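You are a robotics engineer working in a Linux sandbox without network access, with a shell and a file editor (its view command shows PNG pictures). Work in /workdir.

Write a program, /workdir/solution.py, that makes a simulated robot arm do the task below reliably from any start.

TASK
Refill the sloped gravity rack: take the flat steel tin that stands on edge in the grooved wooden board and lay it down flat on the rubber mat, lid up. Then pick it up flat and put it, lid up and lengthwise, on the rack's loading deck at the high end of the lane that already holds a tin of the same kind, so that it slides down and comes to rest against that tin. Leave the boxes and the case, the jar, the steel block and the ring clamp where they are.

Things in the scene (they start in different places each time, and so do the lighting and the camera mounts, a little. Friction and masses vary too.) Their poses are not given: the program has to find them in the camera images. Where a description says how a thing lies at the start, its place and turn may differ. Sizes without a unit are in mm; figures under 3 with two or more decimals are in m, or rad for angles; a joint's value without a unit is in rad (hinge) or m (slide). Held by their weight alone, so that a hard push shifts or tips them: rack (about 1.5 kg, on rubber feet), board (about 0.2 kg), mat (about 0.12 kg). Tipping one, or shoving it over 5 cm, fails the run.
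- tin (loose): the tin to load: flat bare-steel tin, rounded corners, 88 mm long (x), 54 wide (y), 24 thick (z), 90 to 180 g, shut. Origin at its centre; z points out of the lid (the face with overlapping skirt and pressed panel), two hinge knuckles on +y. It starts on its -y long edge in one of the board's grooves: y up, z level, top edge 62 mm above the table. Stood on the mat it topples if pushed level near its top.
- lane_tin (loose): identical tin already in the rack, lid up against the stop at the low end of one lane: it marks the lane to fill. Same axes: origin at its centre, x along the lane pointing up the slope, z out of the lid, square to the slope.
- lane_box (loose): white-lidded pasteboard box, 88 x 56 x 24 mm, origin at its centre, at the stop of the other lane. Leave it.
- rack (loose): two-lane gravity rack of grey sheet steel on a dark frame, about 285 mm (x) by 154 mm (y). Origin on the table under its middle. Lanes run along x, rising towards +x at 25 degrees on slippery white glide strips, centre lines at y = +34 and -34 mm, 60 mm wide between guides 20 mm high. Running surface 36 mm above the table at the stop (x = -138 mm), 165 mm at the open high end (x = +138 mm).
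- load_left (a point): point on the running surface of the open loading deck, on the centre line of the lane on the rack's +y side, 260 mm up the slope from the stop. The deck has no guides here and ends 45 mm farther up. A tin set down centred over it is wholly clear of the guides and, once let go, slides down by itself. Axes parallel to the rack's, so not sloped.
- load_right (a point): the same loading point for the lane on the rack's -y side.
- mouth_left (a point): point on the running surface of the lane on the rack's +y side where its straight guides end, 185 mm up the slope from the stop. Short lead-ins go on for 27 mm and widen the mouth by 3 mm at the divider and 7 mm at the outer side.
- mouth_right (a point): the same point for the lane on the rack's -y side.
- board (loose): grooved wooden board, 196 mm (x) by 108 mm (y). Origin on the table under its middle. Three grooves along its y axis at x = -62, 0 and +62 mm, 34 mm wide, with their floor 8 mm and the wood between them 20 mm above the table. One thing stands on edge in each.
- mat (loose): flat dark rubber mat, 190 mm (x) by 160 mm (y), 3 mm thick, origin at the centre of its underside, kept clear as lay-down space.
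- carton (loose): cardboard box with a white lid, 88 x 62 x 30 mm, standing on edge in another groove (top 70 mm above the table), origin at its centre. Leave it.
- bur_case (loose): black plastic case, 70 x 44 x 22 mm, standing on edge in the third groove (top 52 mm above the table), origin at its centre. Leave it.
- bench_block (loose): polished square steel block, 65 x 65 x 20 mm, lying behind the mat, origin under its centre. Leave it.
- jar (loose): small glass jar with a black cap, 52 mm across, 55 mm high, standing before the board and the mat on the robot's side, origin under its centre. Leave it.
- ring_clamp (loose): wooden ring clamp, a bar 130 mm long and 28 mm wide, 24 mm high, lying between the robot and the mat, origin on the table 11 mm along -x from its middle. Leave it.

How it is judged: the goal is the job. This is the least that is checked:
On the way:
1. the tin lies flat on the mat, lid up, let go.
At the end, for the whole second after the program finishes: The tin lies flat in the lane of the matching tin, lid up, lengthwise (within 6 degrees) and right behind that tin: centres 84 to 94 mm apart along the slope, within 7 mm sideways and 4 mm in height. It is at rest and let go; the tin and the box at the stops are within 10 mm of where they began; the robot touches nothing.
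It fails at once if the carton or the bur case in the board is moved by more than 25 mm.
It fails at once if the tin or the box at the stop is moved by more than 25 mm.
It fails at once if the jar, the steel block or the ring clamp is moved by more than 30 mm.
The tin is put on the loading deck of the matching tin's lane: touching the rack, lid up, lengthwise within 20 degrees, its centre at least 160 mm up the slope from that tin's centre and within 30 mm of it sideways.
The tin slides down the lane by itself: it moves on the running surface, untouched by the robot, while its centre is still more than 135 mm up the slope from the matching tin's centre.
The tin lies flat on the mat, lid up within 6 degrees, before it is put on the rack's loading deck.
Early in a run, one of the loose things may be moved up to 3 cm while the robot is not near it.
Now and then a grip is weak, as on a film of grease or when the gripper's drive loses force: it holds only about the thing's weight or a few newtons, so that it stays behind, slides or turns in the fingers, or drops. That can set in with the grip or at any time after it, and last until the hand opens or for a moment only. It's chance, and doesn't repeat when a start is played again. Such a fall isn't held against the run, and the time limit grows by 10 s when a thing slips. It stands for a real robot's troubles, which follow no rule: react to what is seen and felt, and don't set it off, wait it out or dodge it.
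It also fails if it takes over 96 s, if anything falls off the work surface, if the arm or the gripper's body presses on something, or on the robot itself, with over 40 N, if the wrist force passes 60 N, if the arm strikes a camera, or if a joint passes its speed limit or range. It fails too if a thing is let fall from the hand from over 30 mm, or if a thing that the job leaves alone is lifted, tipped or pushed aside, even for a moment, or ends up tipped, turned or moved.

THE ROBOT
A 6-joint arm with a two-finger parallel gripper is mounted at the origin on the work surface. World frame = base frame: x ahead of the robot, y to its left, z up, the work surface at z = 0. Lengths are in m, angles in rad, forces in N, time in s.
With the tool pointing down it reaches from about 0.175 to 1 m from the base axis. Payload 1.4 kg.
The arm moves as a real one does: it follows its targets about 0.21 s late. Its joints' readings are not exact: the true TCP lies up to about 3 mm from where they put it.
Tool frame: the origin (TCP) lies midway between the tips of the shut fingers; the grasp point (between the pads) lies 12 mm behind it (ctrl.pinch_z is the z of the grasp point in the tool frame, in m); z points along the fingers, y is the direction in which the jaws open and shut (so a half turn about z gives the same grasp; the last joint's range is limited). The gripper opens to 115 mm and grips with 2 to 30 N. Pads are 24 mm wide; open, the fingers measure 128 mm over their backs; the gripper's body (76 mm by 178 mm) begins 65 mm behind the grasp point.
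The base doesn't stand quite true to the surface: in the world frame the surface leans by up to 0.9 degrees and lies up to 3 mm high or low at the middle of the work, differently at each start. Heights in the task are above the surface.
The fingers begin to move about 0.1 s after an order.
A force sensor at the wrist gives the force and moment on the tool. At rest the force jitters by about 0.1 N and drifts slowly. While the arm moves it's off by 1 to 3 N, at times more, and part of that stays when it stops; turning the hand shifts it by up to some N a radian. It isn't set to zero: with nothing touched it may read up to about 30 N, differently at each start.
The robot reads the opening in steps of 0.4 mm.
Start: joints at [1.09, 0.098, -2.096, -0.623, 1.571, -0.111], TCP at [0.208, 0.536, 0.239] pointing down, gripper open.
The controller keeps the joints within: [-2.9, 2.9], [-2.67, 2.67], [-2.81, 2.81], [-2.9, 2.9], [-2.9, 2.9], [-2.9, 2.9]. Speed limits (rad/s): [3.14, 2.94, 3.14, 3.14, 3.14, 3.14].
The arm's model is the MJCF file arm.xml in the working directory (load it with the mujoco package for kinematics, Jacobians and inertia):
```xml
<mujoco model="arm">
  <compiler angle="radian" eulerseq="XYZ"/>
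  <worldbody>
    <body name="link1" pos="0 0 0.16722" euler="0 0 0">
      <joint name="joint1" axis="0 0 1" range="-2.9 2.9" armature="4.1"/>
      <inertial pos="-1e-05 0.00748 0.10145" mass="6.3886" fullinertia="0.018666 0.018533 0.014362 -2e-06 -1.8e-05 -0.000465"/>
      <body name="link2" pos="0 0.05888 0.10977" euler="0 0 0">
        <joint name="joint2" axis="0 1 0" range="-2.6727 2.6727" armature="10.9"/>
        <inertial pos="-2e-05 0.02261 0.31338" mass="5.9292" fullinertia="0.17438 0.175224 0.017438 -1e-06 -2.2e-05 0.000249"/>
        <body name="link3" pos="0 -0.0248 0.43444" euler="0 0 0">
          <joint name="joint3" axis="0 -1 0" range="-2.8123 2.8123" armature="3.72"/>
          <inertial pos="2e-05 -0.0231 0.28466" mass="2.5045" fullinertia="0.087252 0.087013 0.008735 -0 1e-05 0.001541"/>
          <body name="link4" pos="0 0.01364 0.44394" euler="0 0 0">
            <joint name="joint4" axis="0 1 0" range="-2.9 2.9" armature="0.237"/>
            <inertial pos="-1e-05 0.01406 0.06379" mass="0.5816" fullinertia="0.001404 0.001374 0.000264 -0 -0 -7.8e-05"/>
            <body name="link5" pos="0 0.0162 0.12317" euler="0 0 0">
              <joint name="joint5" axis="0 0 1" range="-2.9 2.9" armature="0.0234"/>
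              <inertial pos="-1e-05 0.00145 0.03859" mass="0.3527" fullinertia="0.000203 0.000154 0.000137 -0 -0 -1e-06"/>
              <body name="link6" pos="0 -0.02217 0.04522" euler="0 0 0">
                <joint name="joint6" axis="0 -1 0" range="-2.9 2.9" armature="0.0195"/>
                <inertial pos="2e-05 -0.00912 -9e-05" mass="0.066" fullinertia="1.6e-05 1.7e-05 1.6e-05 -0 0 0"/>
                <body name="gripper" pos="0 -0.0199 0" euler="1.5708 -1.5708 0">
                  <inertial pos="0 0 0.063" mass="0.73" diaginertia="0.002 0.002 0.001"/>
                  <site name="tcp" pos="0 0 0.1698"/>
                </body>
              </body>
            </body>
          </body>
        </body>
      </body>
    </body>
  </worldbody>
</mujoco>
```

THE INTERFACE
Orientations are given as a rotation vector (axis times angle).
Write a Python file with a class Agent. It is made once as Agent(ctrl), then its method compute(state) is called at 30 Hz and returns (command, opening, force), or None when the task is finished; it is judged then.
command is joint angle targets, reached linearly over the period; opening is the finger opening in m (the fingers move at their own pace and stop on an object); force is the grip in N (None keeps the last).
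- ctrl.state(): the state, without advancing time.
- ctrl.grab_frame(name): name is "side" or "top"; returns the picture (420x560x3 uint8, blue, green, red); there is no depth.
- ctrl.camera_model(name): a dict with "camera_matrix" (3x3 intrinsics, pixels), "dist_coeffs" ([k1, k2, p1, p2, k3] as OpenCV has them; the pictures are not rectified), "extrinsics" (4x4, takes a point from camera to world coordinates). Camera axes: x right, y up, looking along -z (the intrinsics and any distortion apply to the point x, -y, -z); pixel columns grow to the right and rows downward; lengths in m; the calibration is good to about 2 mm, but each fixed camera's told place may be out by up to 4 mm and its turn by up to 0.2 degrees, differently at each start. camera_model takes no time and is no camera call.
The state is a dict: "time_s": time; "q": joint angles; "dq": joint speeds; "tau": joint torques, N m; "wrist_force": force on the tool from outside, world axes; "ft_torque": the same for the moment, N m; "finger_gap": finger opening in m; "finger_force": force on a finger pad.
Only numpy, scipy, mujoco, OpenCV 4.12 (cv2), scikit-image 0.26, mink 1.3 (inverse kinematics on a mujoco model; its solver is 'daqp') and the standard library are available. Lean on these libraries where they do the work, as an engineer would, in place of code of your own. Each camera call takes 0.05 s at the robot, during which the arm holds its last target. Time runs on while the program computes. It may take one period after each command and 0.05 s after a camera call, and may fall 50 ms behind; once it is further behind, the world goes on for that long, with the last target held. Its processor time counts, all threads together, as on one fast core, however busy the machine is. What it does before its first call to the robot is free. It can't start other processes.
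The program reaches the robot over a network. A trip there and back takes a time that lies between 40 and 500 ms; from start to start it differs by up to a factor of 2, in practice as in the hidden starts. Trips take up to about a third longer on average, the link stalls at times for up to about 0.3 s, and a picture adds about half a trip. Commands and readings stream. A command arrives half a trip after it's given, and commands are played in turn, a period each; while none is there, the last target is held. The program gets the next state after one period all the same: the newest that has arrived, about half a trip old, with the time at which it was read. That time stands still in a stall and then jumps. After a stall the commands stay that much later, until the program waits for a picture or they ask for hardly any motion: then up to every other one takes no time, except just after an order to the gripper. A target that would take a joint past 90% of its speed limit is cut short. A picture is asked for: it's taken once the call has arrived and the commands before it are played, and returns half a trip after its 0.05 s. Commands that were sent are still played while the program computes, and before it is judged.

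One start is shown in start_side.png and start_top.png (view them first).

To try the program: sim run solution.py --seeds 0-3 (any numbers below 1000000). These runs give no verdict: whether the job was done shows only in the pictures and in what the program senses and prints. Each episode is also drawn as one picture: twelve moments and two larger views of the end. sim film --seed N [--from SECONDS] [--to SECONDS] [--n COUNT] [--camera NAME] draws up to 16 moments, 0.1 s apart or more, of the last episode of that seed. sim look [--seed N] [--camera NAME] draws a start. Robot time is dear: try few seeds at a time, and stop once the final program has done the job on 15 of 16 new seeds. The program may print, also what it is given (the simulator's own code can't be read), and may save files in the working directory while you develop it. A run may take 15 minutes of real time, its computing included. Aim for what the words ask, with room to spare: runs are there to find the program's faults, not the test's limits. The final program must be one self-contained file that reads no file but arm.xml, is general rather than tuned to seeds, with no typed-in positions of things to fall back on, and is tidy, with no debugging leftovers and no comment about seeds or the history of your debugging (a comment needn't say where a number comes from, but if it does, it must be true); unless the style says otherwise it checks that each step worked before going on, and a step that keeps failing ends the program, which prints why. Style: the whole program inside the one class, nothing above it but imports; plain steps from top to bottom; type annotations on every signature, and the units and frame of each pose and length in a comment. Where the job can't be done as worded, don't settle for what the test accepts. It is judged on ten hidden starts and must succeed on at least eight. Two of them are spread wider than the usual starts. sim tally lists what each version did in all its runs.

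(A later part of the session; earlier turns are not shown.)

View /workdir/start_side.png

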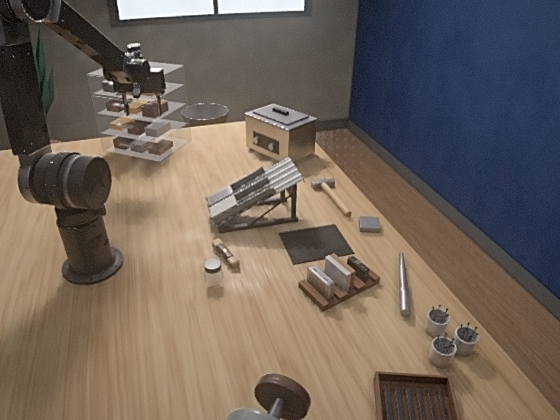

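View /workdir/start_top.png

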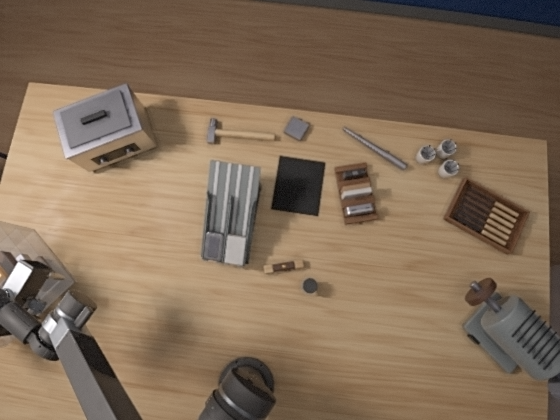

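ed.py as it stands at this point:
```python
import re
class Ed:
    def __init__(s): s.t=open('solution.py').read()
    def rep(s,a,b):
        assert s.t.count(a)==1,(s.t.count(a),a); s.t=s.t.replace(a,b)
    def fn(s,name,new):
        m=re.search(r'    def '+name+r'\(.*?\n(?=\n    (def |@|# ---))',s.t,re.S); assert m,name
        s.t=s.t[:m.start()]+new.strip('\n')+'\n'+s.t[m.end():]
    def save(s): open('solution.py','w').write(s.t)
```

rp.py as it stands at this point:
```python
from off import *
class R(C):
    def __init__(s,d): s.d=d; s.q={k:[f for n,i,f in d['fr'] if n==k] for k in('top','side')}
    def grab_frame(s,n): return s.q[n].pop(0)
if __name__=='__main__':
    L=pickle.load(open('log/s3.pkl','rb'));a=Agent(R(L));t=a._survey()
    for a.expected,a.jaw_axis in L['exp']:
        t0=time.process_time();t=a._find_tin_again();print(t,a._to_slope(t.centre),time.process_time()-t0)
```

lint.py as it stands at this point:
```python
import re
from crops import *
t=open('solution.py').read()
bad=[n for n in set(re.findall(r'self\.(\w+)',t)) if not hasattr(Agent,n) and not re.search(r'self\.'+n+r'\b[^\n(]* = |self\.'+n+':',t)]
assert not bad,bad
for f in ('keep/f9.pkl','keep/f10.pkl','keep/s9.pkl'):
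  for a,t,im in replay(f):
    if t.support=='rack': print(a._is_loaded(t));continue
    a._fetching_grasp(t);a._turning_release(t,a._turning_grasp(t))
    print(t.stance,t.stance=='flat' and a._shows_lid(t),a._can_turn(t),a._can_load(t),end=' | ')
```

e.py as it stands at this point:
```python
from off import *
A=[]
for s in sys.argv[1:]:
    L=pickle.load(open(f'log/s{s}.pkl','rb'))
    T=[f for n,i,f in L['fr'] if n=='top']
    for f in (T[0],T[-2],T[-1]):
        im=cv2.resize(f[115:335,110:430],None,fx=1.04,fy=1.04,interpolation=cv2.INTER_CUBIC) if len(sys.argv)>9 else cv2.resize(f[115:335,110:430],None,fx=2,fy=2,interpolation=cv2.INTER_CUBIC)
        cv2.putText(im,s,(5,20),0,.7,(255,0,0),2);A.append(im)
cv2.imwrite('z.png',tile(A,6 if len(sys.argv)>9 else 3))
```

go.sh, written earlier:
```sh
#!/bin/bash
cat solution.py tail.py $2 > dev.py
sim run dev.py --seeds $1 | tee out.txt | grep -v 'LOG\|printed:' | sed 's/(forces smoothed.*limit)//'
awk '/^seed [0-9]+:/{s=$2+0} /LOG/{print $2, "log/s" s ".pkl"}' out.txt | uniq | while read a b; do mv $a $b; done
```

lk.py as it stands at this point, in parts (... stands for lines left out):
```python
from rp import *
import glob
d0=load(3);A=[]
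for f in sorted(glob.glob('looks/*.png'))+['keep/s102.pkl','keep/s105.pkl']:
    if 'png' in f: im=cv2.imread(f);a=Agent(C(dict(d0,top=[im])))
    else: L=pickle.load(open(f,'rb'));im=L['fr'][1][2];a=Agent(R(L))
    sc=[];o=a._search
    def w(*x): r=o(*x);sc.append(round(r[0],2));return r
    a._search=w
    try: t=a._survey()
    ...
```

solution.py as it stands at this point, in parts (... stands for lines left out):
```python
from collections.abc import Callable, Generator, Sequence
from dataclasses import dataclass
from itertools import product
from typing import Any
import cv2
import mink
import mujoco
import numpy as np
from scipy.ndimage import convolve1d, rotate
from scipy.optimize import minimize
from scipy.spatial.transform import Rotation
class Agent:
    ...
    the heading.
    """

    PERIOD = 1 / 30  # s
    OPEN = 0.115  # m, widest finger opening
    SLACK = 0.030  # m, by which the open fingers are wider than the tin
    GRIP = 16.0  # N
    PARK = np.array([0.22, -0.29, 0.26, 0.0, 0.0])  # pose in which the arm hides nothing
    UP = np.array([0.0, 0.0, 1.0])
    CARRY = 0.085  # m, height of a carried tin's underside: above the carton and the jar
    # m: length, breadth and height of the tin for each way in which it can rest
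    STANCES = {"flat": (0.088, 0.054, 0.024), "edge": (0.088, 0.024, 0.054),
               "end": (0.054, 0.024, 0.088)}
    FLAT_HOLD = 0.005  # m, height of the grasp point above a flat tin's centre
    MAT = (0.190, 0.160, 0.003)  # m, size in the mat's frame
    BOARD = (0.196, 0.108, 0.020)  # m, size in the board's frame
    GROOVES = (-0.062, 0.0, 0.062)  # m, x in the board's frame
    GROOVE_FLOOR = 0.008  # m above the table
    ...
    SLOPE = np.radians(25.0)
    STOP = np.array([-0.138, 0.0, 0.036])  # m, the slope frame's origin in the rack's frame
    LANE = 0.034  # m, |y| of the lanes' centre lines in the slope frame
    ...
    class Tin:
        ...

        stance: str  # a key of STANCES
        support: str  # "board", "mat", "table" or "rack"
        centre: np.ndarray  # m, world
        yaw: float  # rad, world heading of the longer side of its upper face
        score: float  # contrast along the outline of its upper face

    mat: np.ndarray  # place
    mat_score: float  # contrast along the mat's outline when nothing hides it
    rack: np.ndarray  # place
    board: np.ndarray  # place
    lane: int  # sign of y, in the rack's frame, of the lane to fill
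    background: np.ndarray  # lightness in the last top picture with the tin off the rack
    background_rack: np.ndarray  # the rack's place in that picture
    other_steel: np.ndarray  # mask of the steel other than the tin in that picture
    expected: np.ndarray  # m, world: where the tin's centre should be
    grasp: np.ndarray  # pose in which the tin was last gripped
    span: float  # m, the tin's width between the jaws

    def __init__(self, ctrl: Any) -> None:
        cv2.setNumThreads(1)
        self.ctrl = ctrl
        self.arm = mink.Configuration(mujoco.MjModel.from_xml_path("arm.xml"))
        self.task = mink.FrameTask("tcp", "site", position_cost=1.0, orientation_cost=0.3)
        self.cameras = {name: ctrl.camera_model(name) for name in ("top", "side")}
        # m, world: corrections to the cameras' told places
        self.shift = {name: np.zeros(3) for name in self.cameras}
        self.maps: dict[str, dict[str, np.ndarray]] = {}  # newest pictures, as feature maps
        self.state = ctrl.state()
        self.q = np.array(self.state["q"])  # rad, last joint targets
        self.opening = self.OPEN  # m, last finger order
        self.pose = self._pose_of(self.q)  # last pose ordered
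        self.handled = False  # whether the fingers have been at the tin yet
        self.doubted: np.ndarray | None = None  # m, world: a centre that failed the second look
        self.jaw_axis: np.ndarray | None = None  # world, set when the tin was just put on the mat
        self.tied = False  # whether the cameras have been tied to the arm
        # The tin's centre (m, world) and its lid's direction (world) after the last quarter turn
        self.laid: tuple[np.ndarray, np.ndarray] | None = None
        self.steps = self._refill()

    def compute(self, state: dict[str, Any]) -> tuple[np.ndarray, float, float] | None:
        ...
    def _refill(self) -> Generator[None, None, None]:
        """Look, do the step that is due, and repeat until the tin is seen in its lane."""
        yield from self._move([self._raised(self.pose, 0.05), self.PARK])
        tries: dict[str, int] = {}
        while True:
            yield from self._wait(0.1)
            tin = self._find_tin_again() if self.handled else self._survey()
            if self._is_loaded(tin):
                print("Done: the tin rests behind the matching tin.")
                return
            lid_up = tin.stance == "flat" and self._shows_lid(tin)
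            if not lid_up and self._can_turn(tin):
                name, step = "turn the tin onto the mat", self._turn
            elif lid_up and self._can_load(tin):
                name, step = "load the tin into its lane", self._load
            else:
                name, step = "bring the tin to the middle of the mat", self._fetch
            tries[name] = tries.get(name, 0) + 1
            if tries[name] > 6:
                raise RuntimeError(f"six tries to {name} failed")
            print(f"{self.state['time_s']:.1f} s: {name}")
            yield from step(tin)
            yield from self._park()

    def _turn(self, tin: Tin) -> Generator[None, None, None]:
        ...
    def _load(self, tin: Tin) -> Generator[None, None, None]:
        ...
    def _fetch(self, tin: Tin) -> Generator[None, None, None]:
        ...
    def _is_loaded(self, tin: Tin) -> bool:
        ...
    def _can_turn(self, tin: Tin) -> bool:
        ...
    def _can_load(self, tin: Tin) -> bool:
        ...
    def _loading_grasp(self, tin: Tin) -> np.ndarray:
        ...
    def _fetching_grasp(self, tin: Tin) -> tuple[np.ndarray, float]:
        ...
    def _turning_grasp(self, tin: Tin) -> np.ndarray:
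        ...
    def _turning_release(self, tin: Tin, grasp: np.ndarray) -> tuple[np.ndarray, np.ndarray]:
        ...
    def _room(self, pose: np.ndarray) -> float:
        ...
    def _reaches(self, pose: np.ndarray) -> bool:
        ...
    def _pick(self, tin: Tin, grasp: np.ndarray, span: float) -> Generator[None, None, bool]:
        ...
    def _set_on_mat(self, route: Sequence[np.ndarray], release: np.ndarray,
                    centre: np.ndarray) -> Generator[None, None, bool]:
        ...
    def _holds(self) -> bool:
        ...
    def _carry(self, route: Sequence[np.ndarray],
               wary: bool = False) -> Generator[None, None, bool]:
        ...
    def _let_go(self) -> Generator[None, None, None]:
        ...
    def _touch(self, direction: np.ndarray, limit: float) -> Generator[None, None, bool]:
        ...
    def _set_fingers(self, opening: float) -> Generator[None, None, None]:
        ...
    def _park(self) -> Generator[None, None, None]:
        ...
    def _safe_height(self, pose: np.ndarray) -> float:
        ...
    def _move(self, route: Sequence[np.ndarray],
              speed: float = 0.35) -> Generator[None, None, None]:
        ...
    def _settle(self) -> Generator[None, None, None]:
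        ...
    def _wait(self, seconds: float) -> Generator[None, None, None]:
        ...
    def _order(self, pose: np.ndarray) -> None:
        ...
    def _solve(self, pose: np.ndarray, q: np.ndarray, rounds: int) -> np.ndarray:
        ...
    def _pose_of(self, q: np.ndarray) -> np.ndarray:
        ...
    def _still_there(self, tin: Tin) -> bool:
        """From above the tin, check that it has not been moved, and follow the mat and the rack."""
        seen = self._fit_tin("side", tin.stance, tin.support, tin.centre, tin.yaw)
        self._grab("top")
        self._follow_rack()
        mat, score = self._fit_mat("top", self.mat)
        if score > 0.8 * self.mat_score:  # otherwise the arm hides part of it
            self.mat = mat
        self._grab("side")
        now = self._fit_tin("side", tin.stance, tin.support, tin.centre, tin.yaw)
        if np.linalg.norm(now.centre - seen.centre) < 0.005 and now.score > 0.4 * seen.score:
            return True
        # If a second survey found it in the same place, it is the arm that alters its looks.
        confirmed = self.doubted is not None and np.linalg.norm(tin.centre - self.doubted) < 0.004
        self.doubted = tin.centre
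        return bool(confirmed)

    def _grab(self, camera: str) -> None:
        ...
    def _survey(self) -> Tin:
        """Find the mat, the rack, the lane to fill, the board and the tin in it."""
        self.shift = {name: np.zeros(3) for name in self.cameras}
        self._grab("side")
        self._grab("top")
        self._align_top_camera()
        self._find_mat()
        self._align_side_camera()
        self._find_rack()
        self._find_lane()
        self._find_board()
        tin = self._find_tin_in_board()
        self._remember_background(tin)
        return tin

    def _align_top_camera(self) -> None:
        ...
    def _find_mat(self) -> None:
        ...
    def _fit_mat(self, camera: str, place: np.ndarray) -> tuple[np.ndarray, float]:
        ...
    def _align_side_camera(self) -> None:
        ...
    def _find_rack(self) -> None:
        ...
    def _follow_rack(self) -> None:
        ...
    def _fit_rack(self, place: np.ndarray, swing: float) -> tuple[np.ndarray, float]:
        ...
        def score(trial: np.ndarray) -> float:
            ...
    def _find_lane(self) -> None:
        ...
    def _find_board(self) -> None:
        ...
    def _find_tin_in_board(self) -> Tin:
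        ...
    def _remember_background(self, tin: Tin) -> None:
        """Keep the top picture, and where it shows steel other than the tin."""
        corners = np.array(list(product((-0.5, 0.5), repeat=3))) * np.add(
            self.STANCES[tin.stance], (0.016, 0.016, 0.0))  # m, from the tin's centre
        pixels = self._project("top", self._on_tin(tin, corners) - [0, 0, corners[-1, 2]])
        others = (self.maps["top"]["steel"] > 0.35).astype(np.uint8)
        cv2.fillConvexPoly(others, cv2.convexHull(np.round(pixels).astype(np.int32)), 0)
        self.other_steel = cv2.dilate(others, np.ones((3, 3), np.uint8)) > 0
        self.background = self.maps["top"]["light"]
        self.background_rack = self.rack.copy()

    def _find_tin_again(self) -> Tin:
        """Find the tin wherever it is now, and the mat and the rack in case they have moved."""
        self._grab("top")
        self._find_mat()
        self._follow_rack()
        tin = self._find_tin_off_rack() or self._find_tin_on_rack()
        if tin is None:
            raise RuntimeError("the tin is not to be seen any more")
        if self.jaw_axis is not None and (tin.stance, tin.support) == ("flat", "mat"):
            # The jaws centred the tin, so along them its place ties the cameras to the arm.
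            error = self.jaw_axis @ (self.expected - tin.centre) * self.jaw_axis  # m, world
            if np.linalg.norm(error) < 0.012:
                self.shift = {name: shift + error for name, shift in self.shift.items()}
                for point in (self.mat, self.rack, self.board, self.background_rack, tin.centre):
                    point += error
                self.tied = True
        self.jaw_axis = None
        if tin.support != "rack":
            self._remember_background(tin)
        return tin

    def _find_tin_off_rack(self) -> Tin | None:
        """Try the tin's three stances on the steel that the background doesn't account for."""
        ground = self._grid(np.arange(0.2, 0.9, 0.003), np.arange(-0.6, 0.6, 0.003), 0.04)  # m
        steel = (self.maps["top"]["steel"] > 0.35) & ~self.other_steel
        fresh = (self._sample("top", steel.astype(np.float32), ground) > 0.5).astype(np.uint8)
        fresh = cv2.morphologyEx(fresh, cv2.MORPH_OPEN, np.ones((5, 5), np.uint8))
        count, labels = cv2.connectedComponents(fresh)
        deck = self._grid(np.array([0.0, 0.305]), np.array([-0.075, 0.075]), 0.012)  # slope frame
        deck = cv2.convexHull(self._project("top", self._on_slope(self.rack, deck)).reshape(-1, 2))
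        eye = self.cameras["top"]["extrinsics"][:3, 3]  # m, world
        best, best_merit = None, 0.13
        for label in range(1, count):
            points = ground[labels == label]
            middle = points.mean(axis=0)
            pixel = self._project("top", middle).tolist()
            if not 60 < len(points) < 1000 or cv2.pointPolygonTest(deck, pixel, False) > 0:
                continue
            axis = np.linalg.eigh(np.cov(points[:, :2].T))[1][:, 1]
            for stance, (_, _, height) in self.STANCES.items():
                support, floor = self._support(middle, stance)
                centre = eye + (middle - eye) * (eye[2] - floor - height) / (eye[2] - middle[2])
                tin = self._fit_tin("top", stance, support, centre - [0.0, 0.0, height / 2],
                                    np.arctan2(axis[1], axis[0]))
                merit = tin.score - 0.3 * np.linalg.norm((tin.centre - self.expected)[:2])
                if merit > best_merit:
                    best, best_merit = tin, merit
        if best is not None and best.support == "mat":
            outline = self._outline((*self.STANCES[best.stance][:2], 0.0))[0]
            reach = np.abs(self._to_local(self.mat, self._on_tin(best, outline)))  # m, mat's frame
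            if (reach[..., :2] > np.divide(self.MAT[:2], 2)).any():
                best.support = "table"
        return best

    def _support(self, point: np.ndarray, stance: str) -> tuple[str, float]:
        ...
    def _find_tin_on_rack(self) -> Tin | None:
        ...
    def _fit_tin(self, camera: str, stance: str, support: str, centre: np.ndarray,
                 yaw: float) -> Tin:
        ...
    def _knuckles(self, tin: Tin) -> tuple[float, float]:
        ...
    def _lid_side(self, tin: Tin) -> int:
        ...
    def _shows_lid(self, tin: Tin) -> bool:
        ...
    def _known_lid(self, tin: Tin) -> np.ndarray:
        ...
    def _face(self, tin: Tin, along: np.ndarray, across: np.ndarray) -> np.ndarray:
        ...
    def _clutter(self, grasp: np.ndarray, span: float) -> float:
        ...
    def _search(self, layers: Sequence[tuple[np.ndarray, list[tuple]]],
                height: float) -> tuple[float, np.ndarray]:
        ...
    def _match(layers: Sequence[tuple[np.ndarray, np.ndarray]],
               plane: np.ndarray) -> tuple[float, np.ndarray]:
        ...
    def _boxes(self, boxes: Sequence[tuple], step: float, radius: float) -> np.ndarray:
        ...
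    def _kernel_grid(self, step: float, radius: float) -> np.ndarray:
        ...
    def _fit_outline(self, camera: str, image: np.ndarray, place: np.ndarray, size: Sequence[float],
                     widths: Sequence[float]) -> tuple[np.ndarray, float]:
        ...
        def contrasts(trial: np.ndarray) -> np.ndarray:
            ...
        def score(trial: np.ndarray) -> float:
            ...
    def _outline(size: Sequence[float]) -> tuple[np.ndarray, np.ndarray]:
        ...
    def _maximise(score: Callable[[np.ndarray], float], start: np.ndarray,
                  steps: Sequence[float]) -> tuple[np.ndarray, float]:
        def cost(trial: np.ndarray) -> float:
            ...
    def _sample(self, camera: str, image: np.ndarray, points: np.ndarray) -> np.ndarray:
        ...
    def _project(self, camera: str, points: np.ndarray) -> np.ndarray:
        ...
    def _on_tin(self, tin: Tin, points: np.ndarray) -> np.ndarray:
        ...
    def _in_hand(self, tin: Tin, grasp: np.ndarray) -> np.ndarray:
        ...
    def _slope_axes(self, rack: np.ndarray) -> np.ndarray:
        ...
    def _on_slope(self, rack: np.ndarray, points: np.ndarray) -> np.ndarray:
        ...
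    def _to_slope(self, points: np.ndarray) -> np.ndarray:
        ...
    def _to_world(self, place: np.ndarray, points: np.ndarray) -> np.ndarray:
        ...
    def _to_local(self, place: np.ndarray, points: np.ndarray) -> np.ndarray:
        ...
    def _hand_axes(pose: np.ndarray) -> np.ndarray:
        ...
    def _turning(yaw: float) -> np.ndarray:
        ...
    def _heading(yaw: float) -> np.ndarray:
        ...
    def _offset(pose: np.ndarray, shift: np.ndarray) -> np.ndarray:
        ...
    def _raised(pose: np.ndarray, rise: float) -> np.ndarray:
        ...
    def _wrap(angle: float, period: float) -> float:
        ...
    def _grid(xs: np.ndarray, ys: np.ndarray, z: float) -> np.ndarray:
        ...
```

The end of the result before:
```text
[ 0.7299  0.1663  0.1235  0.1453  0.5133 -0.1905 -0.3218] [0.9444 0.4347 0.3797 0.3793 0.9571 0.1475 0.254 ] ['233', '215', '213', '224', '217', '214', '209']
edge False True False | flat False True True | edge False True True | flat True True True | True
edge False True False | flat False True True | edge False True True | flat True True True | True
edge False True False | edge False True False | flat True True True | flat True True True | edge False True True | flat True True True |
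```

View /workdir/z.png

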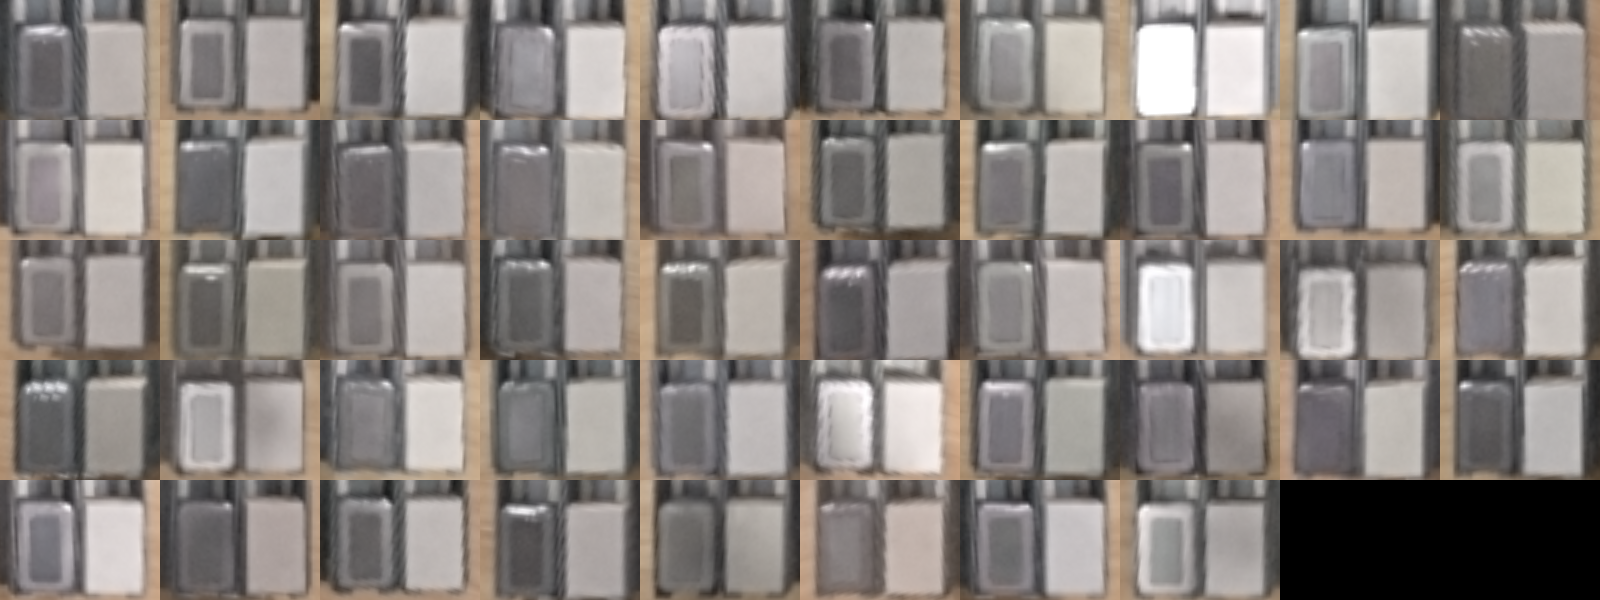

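```bash
cd /workdir; python - <<'E'
from ed import Ed
e=Ed()
e.rep('others = (self.maps["top"]["steel"] > 0.35).astype(np.uint8)','others = self._bright_steel().astype(np.uint8)')
e.rep('steel = (self.maps["top"]["steel"] > 0.35) & ~self.other_steel','steel = self._bright_steel() & ~self.other_steel')
e.rep('''    def _find_tin_again(''','''    def _bright_steel(self) -> np.ndarray:
        """Mask of the top picture: grey, and lighter than the mat's sheen."""
        return (self.maps["top"]["steel"] > 0.35) & (self.maps["top"]["light"] > 0.58)

    def _find_tin_again(''')
e.save()
E
python - <<'E'
from rp import *
import glob
d0=load(3);O=[]
for f in sorted(glob.glob('looks/*.png')):
    a=Agent(C(dict(d0,top=[cv2.imread(f)])));t=a._survey()
    P=a._to_world(a.mat,a._grid(np.linspace(-.08,.08,20),np.linspace(-.07,.07,20),.003))
    O.append([a._sample('top',a.other_steel.astype(np.float32),P).mean(),a._face(t,np.linspace(-.012,.012,8),np.linspace(-.007,.007,8)).mean()])
print(np.min(O,0),np.max(O,0),np.argmin(O,0),np.argmax(O,0))
E
python lint.py && ./go.sh 103,105,207,219,220,224;  python e.py 103 105 207 219 220 224 224 224 224
```

View /workdir/z.png

```text
[0.     0.8028] [0.     1.1988] [ 0 12] [0 7]
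edge False True False | flat False True True | edge False True True | flat True True True | True
edge False True False | flat False True True | edge False True True | flat True True True | True
edge False True False | edge False True False | flat True True True | flat True True True | edge False True True | flat True True True | seed 103: ran (43.61 s, 0.98 s of it while the program computed)
  peaks : {'wrist_N': 16.09, 'joint_speed': 0.65}
    2.9 s: turn the tin onto the mat
       touch True depth 20.7 of 36 peak 5.8 gap 87.8 ff 16.0
       tin flat mat [-3.4 -0.3 -0. ] yaw 90.3 score 0.31 cal [ 0.2 -2.3] rim 1.208
    22.7 s: load the tin into its lane
       touch False depth 5.0 of 5 peak 0.4 gap 83.9 ff 0.0
       touch True depth 14.6 of 30 peak 10.1 gap 54.1 ff 16.0
       tin flat rack [132. -28.  12.] yaw 0.0 score 1.58 cal [0. 0.] rim 1.123
    Done: the tin rests behind the matching tin.
seed 105: ran (42.68 s, 0.96 s of it while the program computed)
  peaks : {'wrist_N': 14.38, 'joint_speed': 0.52}
    2.9 s: turn the tin onto the mat
       touch True depth 15.7 of 36 peak 5.1 gap 88.2 ff 16.0
       tin flat mat [ 3.9 -0.3 -0. ] yaw 89.3 score 0.48 cal [0.1 1.5] rim 1.135
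    20.8 s: load the tin into its lane
       touch False depth 5.0 of 5 peak 1.0 gap 83.9 ff 0.0
       touch True depth 16.2 of 30 peak 7.2 gap 54.1 ff 15.9
       tin flat rack [134. -38.  12.] yaw 0.0 score 1.38 cal [0. 0.] rim 0.964
    Done: the tin rests behind the matching tin.
seed 207: ran (39.13 s, 1.01 s of it while the program computed)
  peaks : {'wrist_N': 13.79, 'joint_speed': 0.64}
    2.9 s: turn the tin onto the mat
       touch True depth 15.3 of 36 peak 8.8 gap 87.8 ff 16.0
       tin flat mat [ 3.4 -0.2 -0. ] yaw 90.5 score 0.43 cal [-0.  -0.5] rim 1.122
    19.4 s: load the tin into its lane
       touch False depth 5.0 of 5 peak 0.4 gap 83.9 ff 0.0
       touch True depth 16.6 of 30 peak 4.4 gap 54.1 ff 15.9
       tin flat rack [132.  28.  12.] yaw 0.0 score 1.27 cal [0. 0.] rim 0.992
    Done: the tin rests behind the matching tin.
seed 219: ran (40.72 s, 1.01 s of it while the program computed)
  peaks : {'wrist_N': 14.1, 'joint_speed': 0.58}
    2.9 s: turn the tin onto the mat
       touch True depth 17.0 of 36 peak 6.3 gap 87.8 ff 16.0
       tin flat mat [-5.9 -0.8 -0. ] yaw 89.6 score 0.37 cal [-0.1  0.4] rim 1.155
    20.1 s: load the tin into its lane
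       touch False depth 5.0 of 5 peak 0.5 gap 83.9 ff 0.0
       touch True depth 16.3 of 30 peak 5.4 gap 54.1 ff 16.0
       tin flat rack [132. -28.  12.] yaw 0.0 score 1.50 cal [0. 0.] rim 1.012
    Done: the tin rests behind the matching tin.
seed 220: ran (38.68 s, 0.94 s of it while the program computed)
  peaks : {'wrist_N': 13.69, 'joint_speed': 0.52}
    3.0 s: turn the tin onto the mat
       touch True depth 18.7 of 36 peak 5.8 gap 87.8 ff 16.0
       tin flat mat [-6.  -0.7 -0. ] yaw 89.0 score 0.41 cal [ 0.2 -1.9] rim 1.169
    19.8 s: load the tin into its lane
       touch False depth 5.0 of 5 peak 0.7 gap 83.9 ff 0.0
       touch True depth 13.5 of 30 peak 8.4 gap 54.1 ff 16.0
       tin flat rack [132.  28.  12.] yaw 0.0 score 1.37 cal [0. 0.] rim 1.116
    Done: the tin rests behind the matching tin.
seed 224: ran (44.83 s, 1.66 s of it while the program computed)
  peaks : {'wrist_N': 12.2, 'joint_speed': 0.53}
    3.0 s: turn the tin onto the mat
    The tin is no longer where it was seen.
    8.6 s: turn the tin onto the mat
       touch True depth 16.3 of 36 peak 7.8 gap 87.8 ff 16.0
       tin flat mat [-1.5  0.3 -0. ] yaw 89.6 score 0.36 cal [-0.7 -3.6] rim 1.268
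    24.6 s: load the tin into its lane
       touch False depth 5.0 of 5 peak 0.4 gap 83.9 ff 0.0
       touch True depth 16.3 of 30 peak 5.0 gap 54.1 ff 16.0
       tin flat rack [132.  30.  12.] yaw 0.0 score 1.54 cal [0. 0.] rim 1.126
    Done: the tin rests behind the matching tin.
seed 103 drawn, picture: /workdir/pics/film_42_103.png
seed 105 drawn, picture: /workdir/pics/film_42_105.png
seed 207 drawn, picture: /workdir/pics/film_42_207.png
seed 219 drawn, picture: /workdir/pics/film_42_219.png
seed 220 drawn, picture: /workdir/pics/film_42_220.png
seed 224 drawn, picture: /workdir/pics/film_42_224.png
6 run
```

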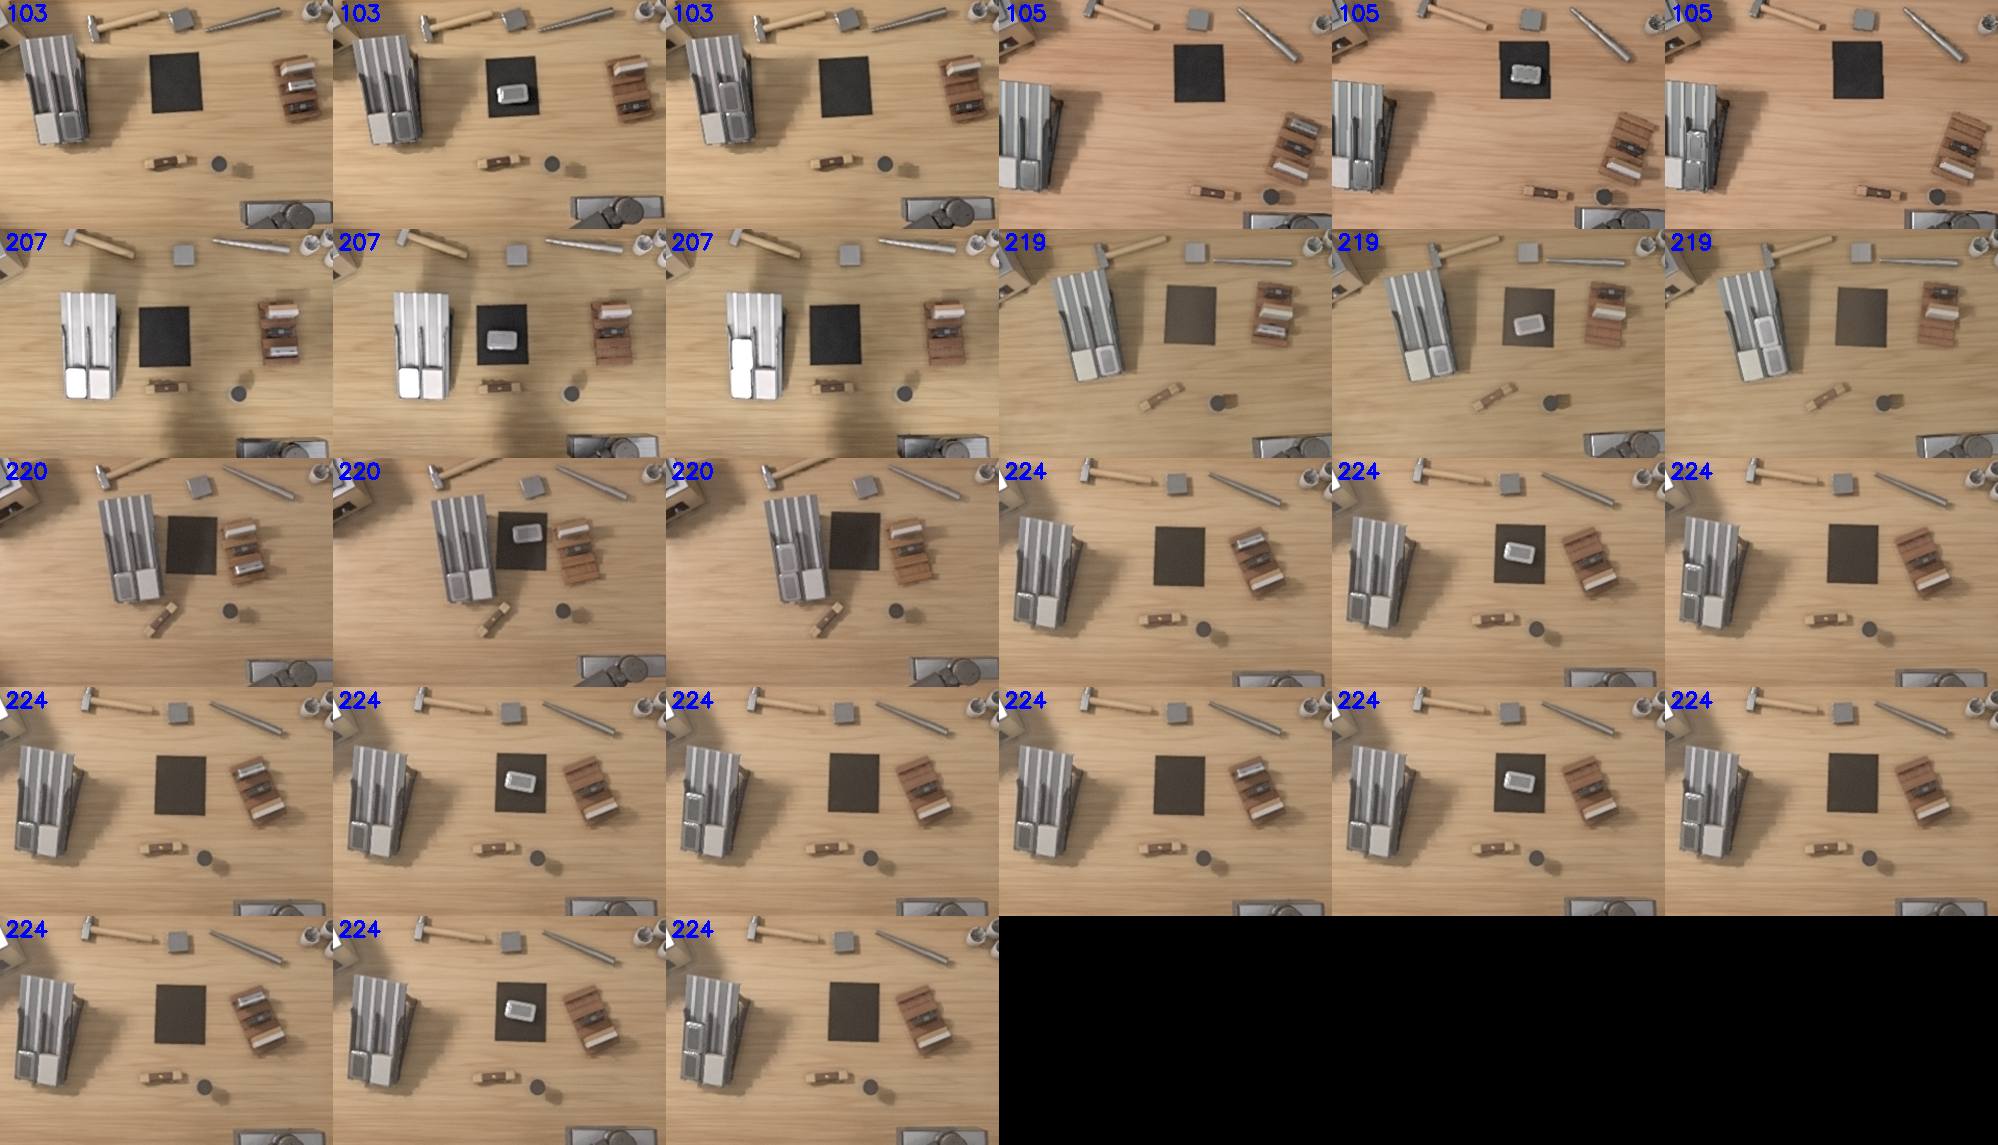

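```bash
cd /workdir; python - <<'E'
from ed import Ed
e=Ed()
e.rep("            yield from self._wait(0.1)\n","            yield from self._wait(0.35)  # s, for the arm to catch up before the picture\n")
e.rep('''        self._grab("side")
        self._grab("top")
''','''        self._grab("side")
        self._grab("top")
''')
e.save()
E
sed -n '476,740p' solution.py; awk 'length>100{print FNR": "$0}' solution.py
python - <<'E'
import ast
t=ast.parse(open('/workdir/solution.py').read())
print([type(n).__name__ for n in t.body])
for n in ast.walk(t):
    if isinstance(n,ast.Lambda): print('lambda')
    if isinstance(n,ast.FunctionDef) and (n.returns is None or any(a.annotation is None and a.arg!='self' for a in n.args.args)): print(n.name)
E
```

```text
    def _still_there(self, tin: Tin) -> bool:
        """From above the tin, check that it has not been moved, and follow the mat and the rack."""
        seen = self._fit_tin("side", tin.stance, tin.support, tin.centre, tin.yaw)
        self._grab("top")
        self._follow_rack()
        mat, score = self._fit_mat("top", self.mat)
        if score > 0.8 * self.mat_score:  # otherwise the arm hides part of it
            self.mat = mat
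        self._grab("side")
        now = self._fit_tin("side", tin.stance, tin.support, tin.centre, tin.yaw)
        if np.linalg.norm(now.centre - seen.centre) < 0.005 and now.score > 0.4 * seen.score:
            return True
        # If a second survey found it in the same place, it is the arm that alters its looks.
        confirmed = self.doubted is not None and np.linalg.norm(tin.centre - self.doubted) < 0.004
        self.doubted = tin.centre
        return bool(confirmed)

    def _grab(self, camera: str) -> None:
        """Take a picture and turn it into maps of its colours, relative to the table's wood."""
        image = self.ctrl.grab_frame(camera).astype(np.float32)
        table = self._grid(np.arange(0.2, 0.8, 0.01), np.arange(-0.5, 0.4, 0.01), 0.0)  # m, world
        wood = np.median(self._sample(camera, image, table).reshape(-1, 3), axis=0)
        blue, green, red = cv2.split(image)
        tint = float(wood[0] / wood[2])
        grey = (blue - tint * red) / (1 - tint) / (red + 5)  # 0 for wood, 1 for neutral grey
        light = cv2.cvtColor(image, cv2.COLOR_BGR2GRAY) / float(wood @ [0.114, 0.587, 0.299])
        ruddy = (float(wood[1] / wood[2]) - (green + 5) / (red + 5)) / 0.12  # 1 for the board
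        self.maps[camera] = {"grey": grey, "light": light, "ruddy": np.clip(ruddy, 0, 1),
                             "steel": np.clip(grey, 0, 1) * np.clip(light, 0, 1),
                             "glare": (image.min(axis=2) > 247).astype(np.float32)}

    def _survey(self) -> Tin:
        """Find the mat, the rack, the lane to fill, the board and the tin in it."""
        self.shift = {name: np.zeros(3) for name in self.cameras}
        self._grab("side")
        self._grab("top")
        self._align_top_camera()
        self._find_mat()
        self._align_side_camera()
        self._find_rack()
        self._find_lane()
        self._find_board()
        tin = self._find_tin_in_board()
        self._remember_background(tin)
        return tin

    def _align_top_camera(self) -> None:
        """Shift the top camera so that it sees the parked gripper's steel back where it is."""
        back = (0.042, 0.168, self.PARK[2] + 0.158)  # m: size along x and y, height above the table
        seen, score = self._fit_outline("top", self.maps["top"]["steel"], self.PARK[[0, 1, 3]],
                                        back, (0.012, 0.004))
        error = np.append(self.PARK[:2] - seen[:2], 0.0)  # m, world
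        if score > 0.1 and np.linalg.norm(error) < 0.012:
            self.shift["top"] = 1.2 * error  # an error in the camera's turn grows down to the table

    def _find_mat(self) -> None:
        top = self.maps["top"]
        dark = np.clip((0.8 - top["light"]) / 0.3, 0, 1) * (top["ruddy"] < 0.4)
        score, place = self._search([(dark, [(0, 0.19, 0.16, 3.0), (0, 0.23, 0.20, -3.0)])], 0.003)
        if score < 0.3:
            raise RuntimeError("the mat is not to be seen")
        self.mat, self.mat_score = self._fit_mat("top", place)

    def _fit_mat(self, camera: str, place: np.ndarray) -> tuple[np.ndarray, float]:
        darkness = -np.clip(self.maps[camera]["light"], 0, 0.85)
        return self._fit_outline(camera, darkness, place, self.MAT, (0.03, 0.012, 0.004))

    def _align_side_camera(self) -> None:
        """Shift the side camera so that it sees the mat where the top camera does."""
        seen, _ = self._fit_mat("side", self.mat)
        self.shift["side"] = np.append(self.mat[:2] - seen[:2], 0.0)

    def _find_rack(self) -> None:
        top = self.maps["top"]
        sheet = (top["light"] > 0.3) & (top["grey"] > 0.5)
        _, place = self._search([(sheet, [(0, 0.30, 0.15, 3.0), (0, 0.35, 0.20, -3.0)])], 0.11)
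        fits = [self._fit_rack(place + [0.0, 0.0, turn], 0.27) for turn in (0.0, np.pi)]
        self.rack, score = fits[int(fits[1][1] > fits[0][1])]
        self.rack[2] = self._wrap(self.rack[2], 2 * np.pi)
        if score < 0.18:
            raise RuntimeError("the rack is not to be seen")

    def _follow_rack(self) -> None:
        rack, score = self._fit_rack(self.rack, 0.09)
        if score > 0.25:
            self.rack = rack
        else:
            self._find_rack()

    def _fit_rack(self, place: np.ndarray, swing: float) -> tuple[np.ndarray, float]:
        """Fit the glide strips and the deck's edges, near a place and within `swing` of its yaw."""
        light = np.log(np.maximum(self.maps["top"]["light"], 0.1))
        grey = np.clip(self.maps["top"]["grey"], 0, 1)
        # m, slope frame
        strips = self._grid(np.r_[0.11:0.19:0.02, 0.225:0.30:0.008],
                            np.array([-0.0515, -0.0165, 0.0165, 0.0515]), 0.0)
        strips = np.stack([strips + [0.0, dy, 0.0] for dy in (-0.008, -0.002, 0.002, 0.008)])
        end = self._grid(0.305 + np.array([-0.008, -0.003, 0.003, 0.008]),
                         np.linspace(-0.065, 0.065, 14), 0.0)
        sides = self._grid(np.linspace(0.24, 0.295, 6), np.array([-0.085, -0.067, 0.067, 0.085]), 0)

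        def score(trial: np.ndarray) -> float:
            ridge = self._sample("top", light, self._on_slope(trial, strips))
            ridge = np.clip(np.minimum(ridge[1] - ridge[0], ridge[2] - ridge[3]), -0.1, 0.5)
            step = self._sample("top", grey, self._on_slope(trial, end)).mean(axis=1)
            rim = self._sample("top", grey, self._on_slope(trial, sides)).mean(axis=0)
            return float(ridge.mean() + 0.1 * step @ [1, 1, -1, -1] + 0.05 * rim @ [-1, 1, 1, -1])

        trials = [np.append(self._to_world(place, np.array([dx, dy, 0.0]))[:2], place[2] + turn)
                  for dx, dy, turn in product((-0.02, 0.0, 0.02), np.linspace(-0.03, 0.03, 13),
                                              np.arange(-swing, swing + 0.01, 0.045))]
        return self._maximise(score, max(trials, key=score), (0.008, 0.003, 0.02))

    def _find_lane(self) -> None:
        """Unlike the box's lid, the tin's is embossed, cool in colour, and may glare."""
        # m, slope frame, from a lane's centre line
        lid = self._grid(np.linspace(0.008, 0.080, 25), np.linspace(-0.021, 0.021, 15), 0.024)
        likeness = []
        for side in (-1, 1):
            points = self._on_slope(self.rack, lid + [0.0, side * self.LANE, 0.0])
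            light, grey, glare = (self._sample("top", self.maps["top"][name], points)
                                  for name in ("light", "grey", "glare"))
            relief = np.abs(np.diff(np.log(light), axis=1)).mean()
            likeness.append(20 * relief + grey.mean() + 0.4 * glare.mean())
        self.lane = 1 if likeness[1] > likeness[0] else -1

    def _find_board(self) -> None:
        """Four bars of wood, darker and redder than the table, with a thing in each gap."""
        top = self.maps["top"]
        table = cv2.medianBlur(np.clip(128 * top["light"], 1, 255).astype(np.uint8), 81) / 128
        dark = np.clip((1 - top["light"] / table) / 0.3, 0, 1)
        wood = np.clip(top["ruddy"] + dark / 2, 0, 1) * (top["grey"] < 0.3)
        things = top["grey"] > 0.4
        bars = (-0.088, -0.031, 0.031, 0.088)  # m, x in the board's frame
        score, self.board = self._search(
            [(wood, [(x, 0.022, 0.10, 0.5) for x in bars]),
             (things, [(x, 0.03, 0.08, 0.5) for x in self.GROOVES]
              + [(x, 0.014, 0.08, -0.5) for x in bars[1:3]]),
             (wood + things, [(0, 0.27, 0.17, -2.0)])], 0.03)
        if score < 0.75:
            raise RuntimeError("the board is not to be seen")

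    # ------------------------------------------------------------------ seeing the tin

    def _find_tin_in_board(self) -> Tin:
        """Of the three things in the grooves, the one with a steel top edge and hinge knuckles."""
        z = self.GROOVE_FLOOR + self.STANCES["edge"][2] / 2  # m, height of the tin's centre
        tins = [self._fit_tin("top", "edge", "board",
                              self._to_world(self.board, np.array([x, 0.0, z])),
                              self.board[2] + np.pi / 2) for x in self.GROOVES]
        tin = tins[int(np.argmax([tin.score + min(self._knuckles(tin)[1], 0.15) for tin in tins]))]
        if tin.score < 0.13:
            raise RuntimeError("the tin is not to be seen in the board")
        self.board[2] = tin.yaw - np.pi / 2  # finer than the search's steps
        return tin

    def _remember_background(self, tin: Tin) -> None:
        """Keep the top picture, and where it shows steel other than the tin."""
        corners = np.array(list(product((-0.5, 0.5), repeat=3))) * np.add(
            self.STANCES[tin.stance], (0.016, 0.016, 0.0))  # m, from the tin's centre
        pixels = self._project("top", self._on_tin(tin, corners) - [0, 0, corners[-1, 2]])
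        others = self._bright_steel().astype(np.uint8)
        cv2.fillConvexPoly(others, cv2.convexHull(np.round(pixels).astype(np.int32)), 0)
        self.other_steel = cv2.dilate(others, np.ones((3, 3), np.uint8)) > 0
        self.background = self.maps["top"]["light"]
        self.background_rack = self.rack.copy()

    def _bright_steel(self) -> np.ndarray:
        """Mask of the top picture: grey, and lighter than the mat's sheen."""
        return (self.maps["top"]["steel"] > 0.35) & (self.maps["top"]["light"] > 0.58)

    def _find_tin_again(self) -> Tin:
        """Find the tin wherever it is now, and the mat and the rack in case they have moved."""
        self._grab("top")
        self._find_mat()
        self._follow_rack()
        tin = self._find_tin_off_rack() or self._find_tin_on_rack()
        if tin is None:
            raise RuntimeError("the tin is not to be seen any more")
        if self.jaw_axis is not None and (tin.stance, tin.support) == ("flat", "mat"):
            # The jaws centred the tin, so along them its place ties the cameras to the arm.
            error = self.jaw_axis @ (self.expected - tin.centre) * self.jaw_axis  # m, world
            if np.linalg.norm(error) < 0.012:
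                self.shift = {name: shift + error for name, shift in self.shift.items()}
                for point in (self.mat, self.rack, self.board, self.background_rack, tin.centre):
                    point += error
                self.tied = True
        self.jaw_axis = None
        if tin.support != "rack":
            self._remember_background(tin)
        return tin

    def _find_tin_off_rack(self) -> Tin | None:
        """Try the tin's three stances on the steel that the background doesn't account for."""
        ground = self._grid(np.arange(0.2, 0.9, 0.003), np.arange(-0.6, 0.6, 0.003), 0.04)  # m
        steel = self._bright_steel() & ~self.other_steel
        fresh = (self._sample("top", steel.astype(np.float32), ground) > 0.5).astype(np.uint8)
        fresh = cv2.morphologyEx(fresh, cv2.MORPH_OPEN, np.ones((5, 5), np.uint8))
        count, labels = cv2.connectedComponents(fresh)
        deck = self._grid(np.array([0.0, 0.305]), np.array([-0.075, 0.075]), 0.012)  # slope frame
        deck = cv2.convexHull(self._project("top", self._on_slope(self.rack, deck)).reshape(-1, 2))
        eye = self.cameras["top"]["extrinsics"][:3, 3]  # m, world
        best, best_merit = None, 0.13
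        for label in range(1, count):
            points = ground[labels == label]
            middle = points.mean(axis=0)
            pixel = self._project("top", middle).tolist()
            if not 60 < len(points) < 1000 or cv2.pointPolygonTest(deck, pixel, False) > 0:
                continue
            axis = np.linalg.eigh(np.cov(points[:, :2].T))[1][:, 1]
            for stance, (_, _, height) in self.STANCES.items():
                support, floor = self._support(middle, stance)
                centre = eye + (middle - eye) * (eye[2] - floor - height) / (eye[2] - middle[2])
                tin = self._fit_tin("top", stance, support, centre - [0.0, 0.0, height / 2],
                                    np.arctan2(axis[1], axis[0]))
                merit = tin.score - 0.3 * np.linalg.norm((tin.centre - self.expected)[:2])
                if merit > best_merit:
                    best, best_merit = tin, merit
        if best is not None and best.support == "mat":
            outline = self._outline((*self.STANCES[best.stance][:2], 0.0))[0]
            reach = np.abs(self._to_local(self.mat, self._on_tin(best, outline)))  # m, mat's frame
            if (reach[..., :2] > np.divide(self.MAT[:2], 2)).any():
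                best.support = "table"
        return best

    def _support(self, point: np.ndarray, stance: str) -> tuple[str, float]:
        """What lies under a world point, and the height (m) at which the tin rests on it."""
        on_board = self.BOARD[2] if stance == "flat" else self.GROOVE_FLOOR
        for name, place, size, floor in (("mat", self.mat, self.MAT, self.MAT[2]),
                                         ("board", self.board, self.BOARD, on_board)):
            if (np.abs(self._to_local(place, point)[:2]) < np.divide(size[:2], 2)).all():
                return name, floor
        return "table", 0.0

    def _find_tin_on_rack(self) -> Tin | None:
        """Find the patch of the rack that has changed and now looks like the matching tin."""
        length, width, height = self.STANCES["flat"]
        step = 0.002  # m
        plane = self._grid(np.arange(0.06, 0.36, step), np.arange(-0.11, 0.11, step), height)
        patch = self._kernel_grid(step, 0.064) + [length / 2, self.lane * self.LANE, height]
        light = self.maps["top"]["light"]
        now = self._sample("top", light, self._on_slope(self.rack, plane))
        then = self._sample("top", self.background, self._on_slope(self.background_rack, plane))
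        model = self._sample("top", light, self._on_slope(self.rack, patch))
        now, then, model = (np.tanh(8 * (image / cv2.GaussianBlur(image, (0, 0), 3) - 1))
                            for image in (now, then, model))
        kernel = model * self._boxes([(0, length + 0.002, width + 0.002, 1.0)], step, 0.064)
        kernel /= (kernel * model).sum()
        cover = self._boxes([(0, length, width, 1.0)], step, 0.064)
        score, place = self._match([(now, kernel), (np.abs(now - then), cover)], plane)
        if score < 0.6:
            return None
        centre = self._on_slope(self.rack, np.array([*place[:2], height / 2]))
        return self.Tin("flat", "rack", centre, self.rack[2] + place[2], score)

    def _fit_tin(self, camera: str, stance: str, support: str, centre: np.ndarray,
                 yaw: float) -> Tin:
        """Fit the outline of the tin's upper face, starting from a centre (m, world) and a yaw."""
        length, breadth, height = self.STANCES[stance]
        place, score = self._fit_outline(
            camera, self.maps[camera]["steel"], np.append(centre[:2], yaw),
            (length - 0.002, breadth, centre[2] + height / 2), (0.008, 0.004))
        return self.Tin(stance, support, np.append(place[:2], centre[2]), place[2], score)

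    def _knuckles(self, tin: Tin) -> tuple[float, float]:
['ImportFrom', 'ImportFrom', 'ImportFrom', 'ImportFrom', 'Import', 'Import', 'Import', 'Import', 'ImportFrom', 'ImportFrom', 'ImportFrom', 'ClassDef']
```

```bash
cd /workdir; python - <<'E'
from ed import Ed
e=Ed()
e.fn('_follow_rack','''
    def _follow_rack(self) -> bool:
        """Refit the rack near its last place, and say whether it was clearly seen there."""
        rack, score = self._fit_rack(self.rack, 0.09)
        if score > 0.25:
            self.rack = rack
        return score > 0.25
''')
e.rep('''        self._find_mat()
        self._follow_rack()
''','''        self._find_mat()
        if not self._follow_rack():
            self._find_rack()
''')
e.rep('''    def _find_mat(self) -> None:
''','''    def _find_mat(self) -> None:
        """A dark rectangle in a lighter frame; the boxes are in m, in the mat's frame."""
''')
e.rep('''    def _find_rack(self) -> None:
''','''    def _find_rack(self) -> None:
        """A grey sheet (boxes in m, in the rack's frame), sloping whichever way fits better."""
''')
e.rep('''        darkness = -np.clip''','''        """The mat's place as one camera sees it, and the contrast along its outline."""
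        darkness = -np.clip''')
e.rep('''        plane = self._grid(np.arange(0.06, 0.36''','''        # m, slope frame: the plane of the lids, and the part of it around the matching tin
        plane = self._grid(np.arange(0.06, 0.36''')
e.rep('''        ground = self._grid(np.arange(0.2, 0.9, 0.003), np.arange(-0.6, 0.6, 0.003), 0.04)  # m
''','''        # m, world: the work area
        ground = self._grid(np.arange(0.2, 0.9, 0.003), np.arange(-0.6, 0.6, 0.003), 0.04)
''')
e.rep('''        deck = self._grid(np.array([0.0, 0.305]), np.array([-0.075, 0.075]), 0.012)  # slope frame
''','''        # m, slope frame: the corners of the rack's sheet
        deck = self._grid(np.array([0.0, 0.305]), np.array([-0.075, 0.075]), 0.012)
''')
e.rep("# pose in which the arm hides nothing","# pose (m, rad, world) that hides nothing")
e.rep("  # pose in which the tin was last gripped","  # pose (m, rad, world) in which the tin was last gripped")
e.rep("# last pose ordered","# last pose ordered (m, rad, world)")
e.t=e.t.replace("np.ndarray  # place\n","np.ndarray  # place (m, rad, world)\n")
e.save()
E
awk 'length>100{print FNR": "$0}' solution.py; python lint.py && sim run solution.py --seeds 5000-5007 | sed 's/(forces smoothed.*limit)//' | grep -v printed:
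```

```text
edge False True False | flat False True True | edge False True True | flat True True True | True
edge False True False | flat False True True | edge False True True | flat True True True | True
edge False True False | edge False True False | flat True True True | flat True True True | edge False True True | flat True True True | seed 5000: ran (58.17 s, 1.12 s of it while the program computed)
  peaks : {'wrist_N': 33.71, 'joint_speed': 0.56}
    3.1 s: turn the tin onto the mat
    20.8 s: load the tin into its lane
    The grip has weakened: not carrying the tin on.
    37.5 s: load the tin into its lane
    Done: the tin rests behind the matching tin.
seed 5001: ran (39.86 s, 0.95 s of it while the program computed)
  peaks : {'wrist_N': 13.31, 'joint_speed': 0.51}
    3.2 s: turn the tin onto the mat
    20.5 s: load the tin into its lane
    Done: the tin rests behind the matching tin.
seed 5002: ran (39.88 s, 1.1 s of it while the program computed)
  peaks : {'wrist_N': 14.64, 'joint_speed': 0.53}
    3.2 s: turn the tin onto the mat
    20.1 s: load the tin into its lane
    Done: the tin rests behind the matching tin.
seed 5003: ran (43.02 s, 0.97 s of it while the program computed)
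  peaks : {'wrist_N': 13.53, 'joint_speed': 0.64}
    3.1 s: turn the tin onto the mat
    22.0 s: load the tin into its lane
    Done: the tin rests behind the matching tin.
seed 5004: ran (45.17 s, 0.83 s of it while the program computed)
  peaks : {'wrist_N': 15.2, 'joint_speed': 0.64}
    3.1 s: turn the tin onto the mat
    23.5 s: load the tin into its lane
    Done: the tin rests behind the matching tin.
seed 5005: ran (40.97 s, 1.16 s of it while the program computed)
  peaks : {'wrist_N': 15.69, 'joint_speed': 0.54}
    3.2 s: turn the tin onto the mat
    20.4 s: load the tin into its lane
    Done: the tin rests behind the matching tin.
seed 5006: ran (41.31 s, 0.92 s of it while the program computed)
  peaks : {'wrist_N': 13.93, 'joint_speed': 0.62}
    3.2 s: turn the tin onto the mat
    21.3 s: load the tin into its lane
    Done: the tin rests behind the matching tin.
seed 5007: ran (41.86 s, 1.43 s of it while the program computed)
  peaks : {'wrist_N': 7.0, 'joint_speed': 0.51}
    3.2 s: turn the tin onto the mat
    20.6 s: load the tin into its lane
    Done: the tin rests behind the matching tin.
seed 5000 drawn, picture: /workdir/pics/film_50_5000.png
seed 5001 drawn, picture: /workdir/pics/film_50_5001.png
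seed 5002 drawn, picture: /workdir/pics/film_50_5002.png
seed 5003 drawn, picture: /workdir/pics/film_50_5003.png
seed 5004 drawn, picture: /workdir/pics/film_50_5004.png
seed 5005 drawn, picture: /workdir/pics/film_50_5005.png
seed 5006 drawn, picture: /workdir/pics/film_50_5006.png
seed 5007 drawn, picture: /workdir/pics/film_50_5007.png
8 run
```

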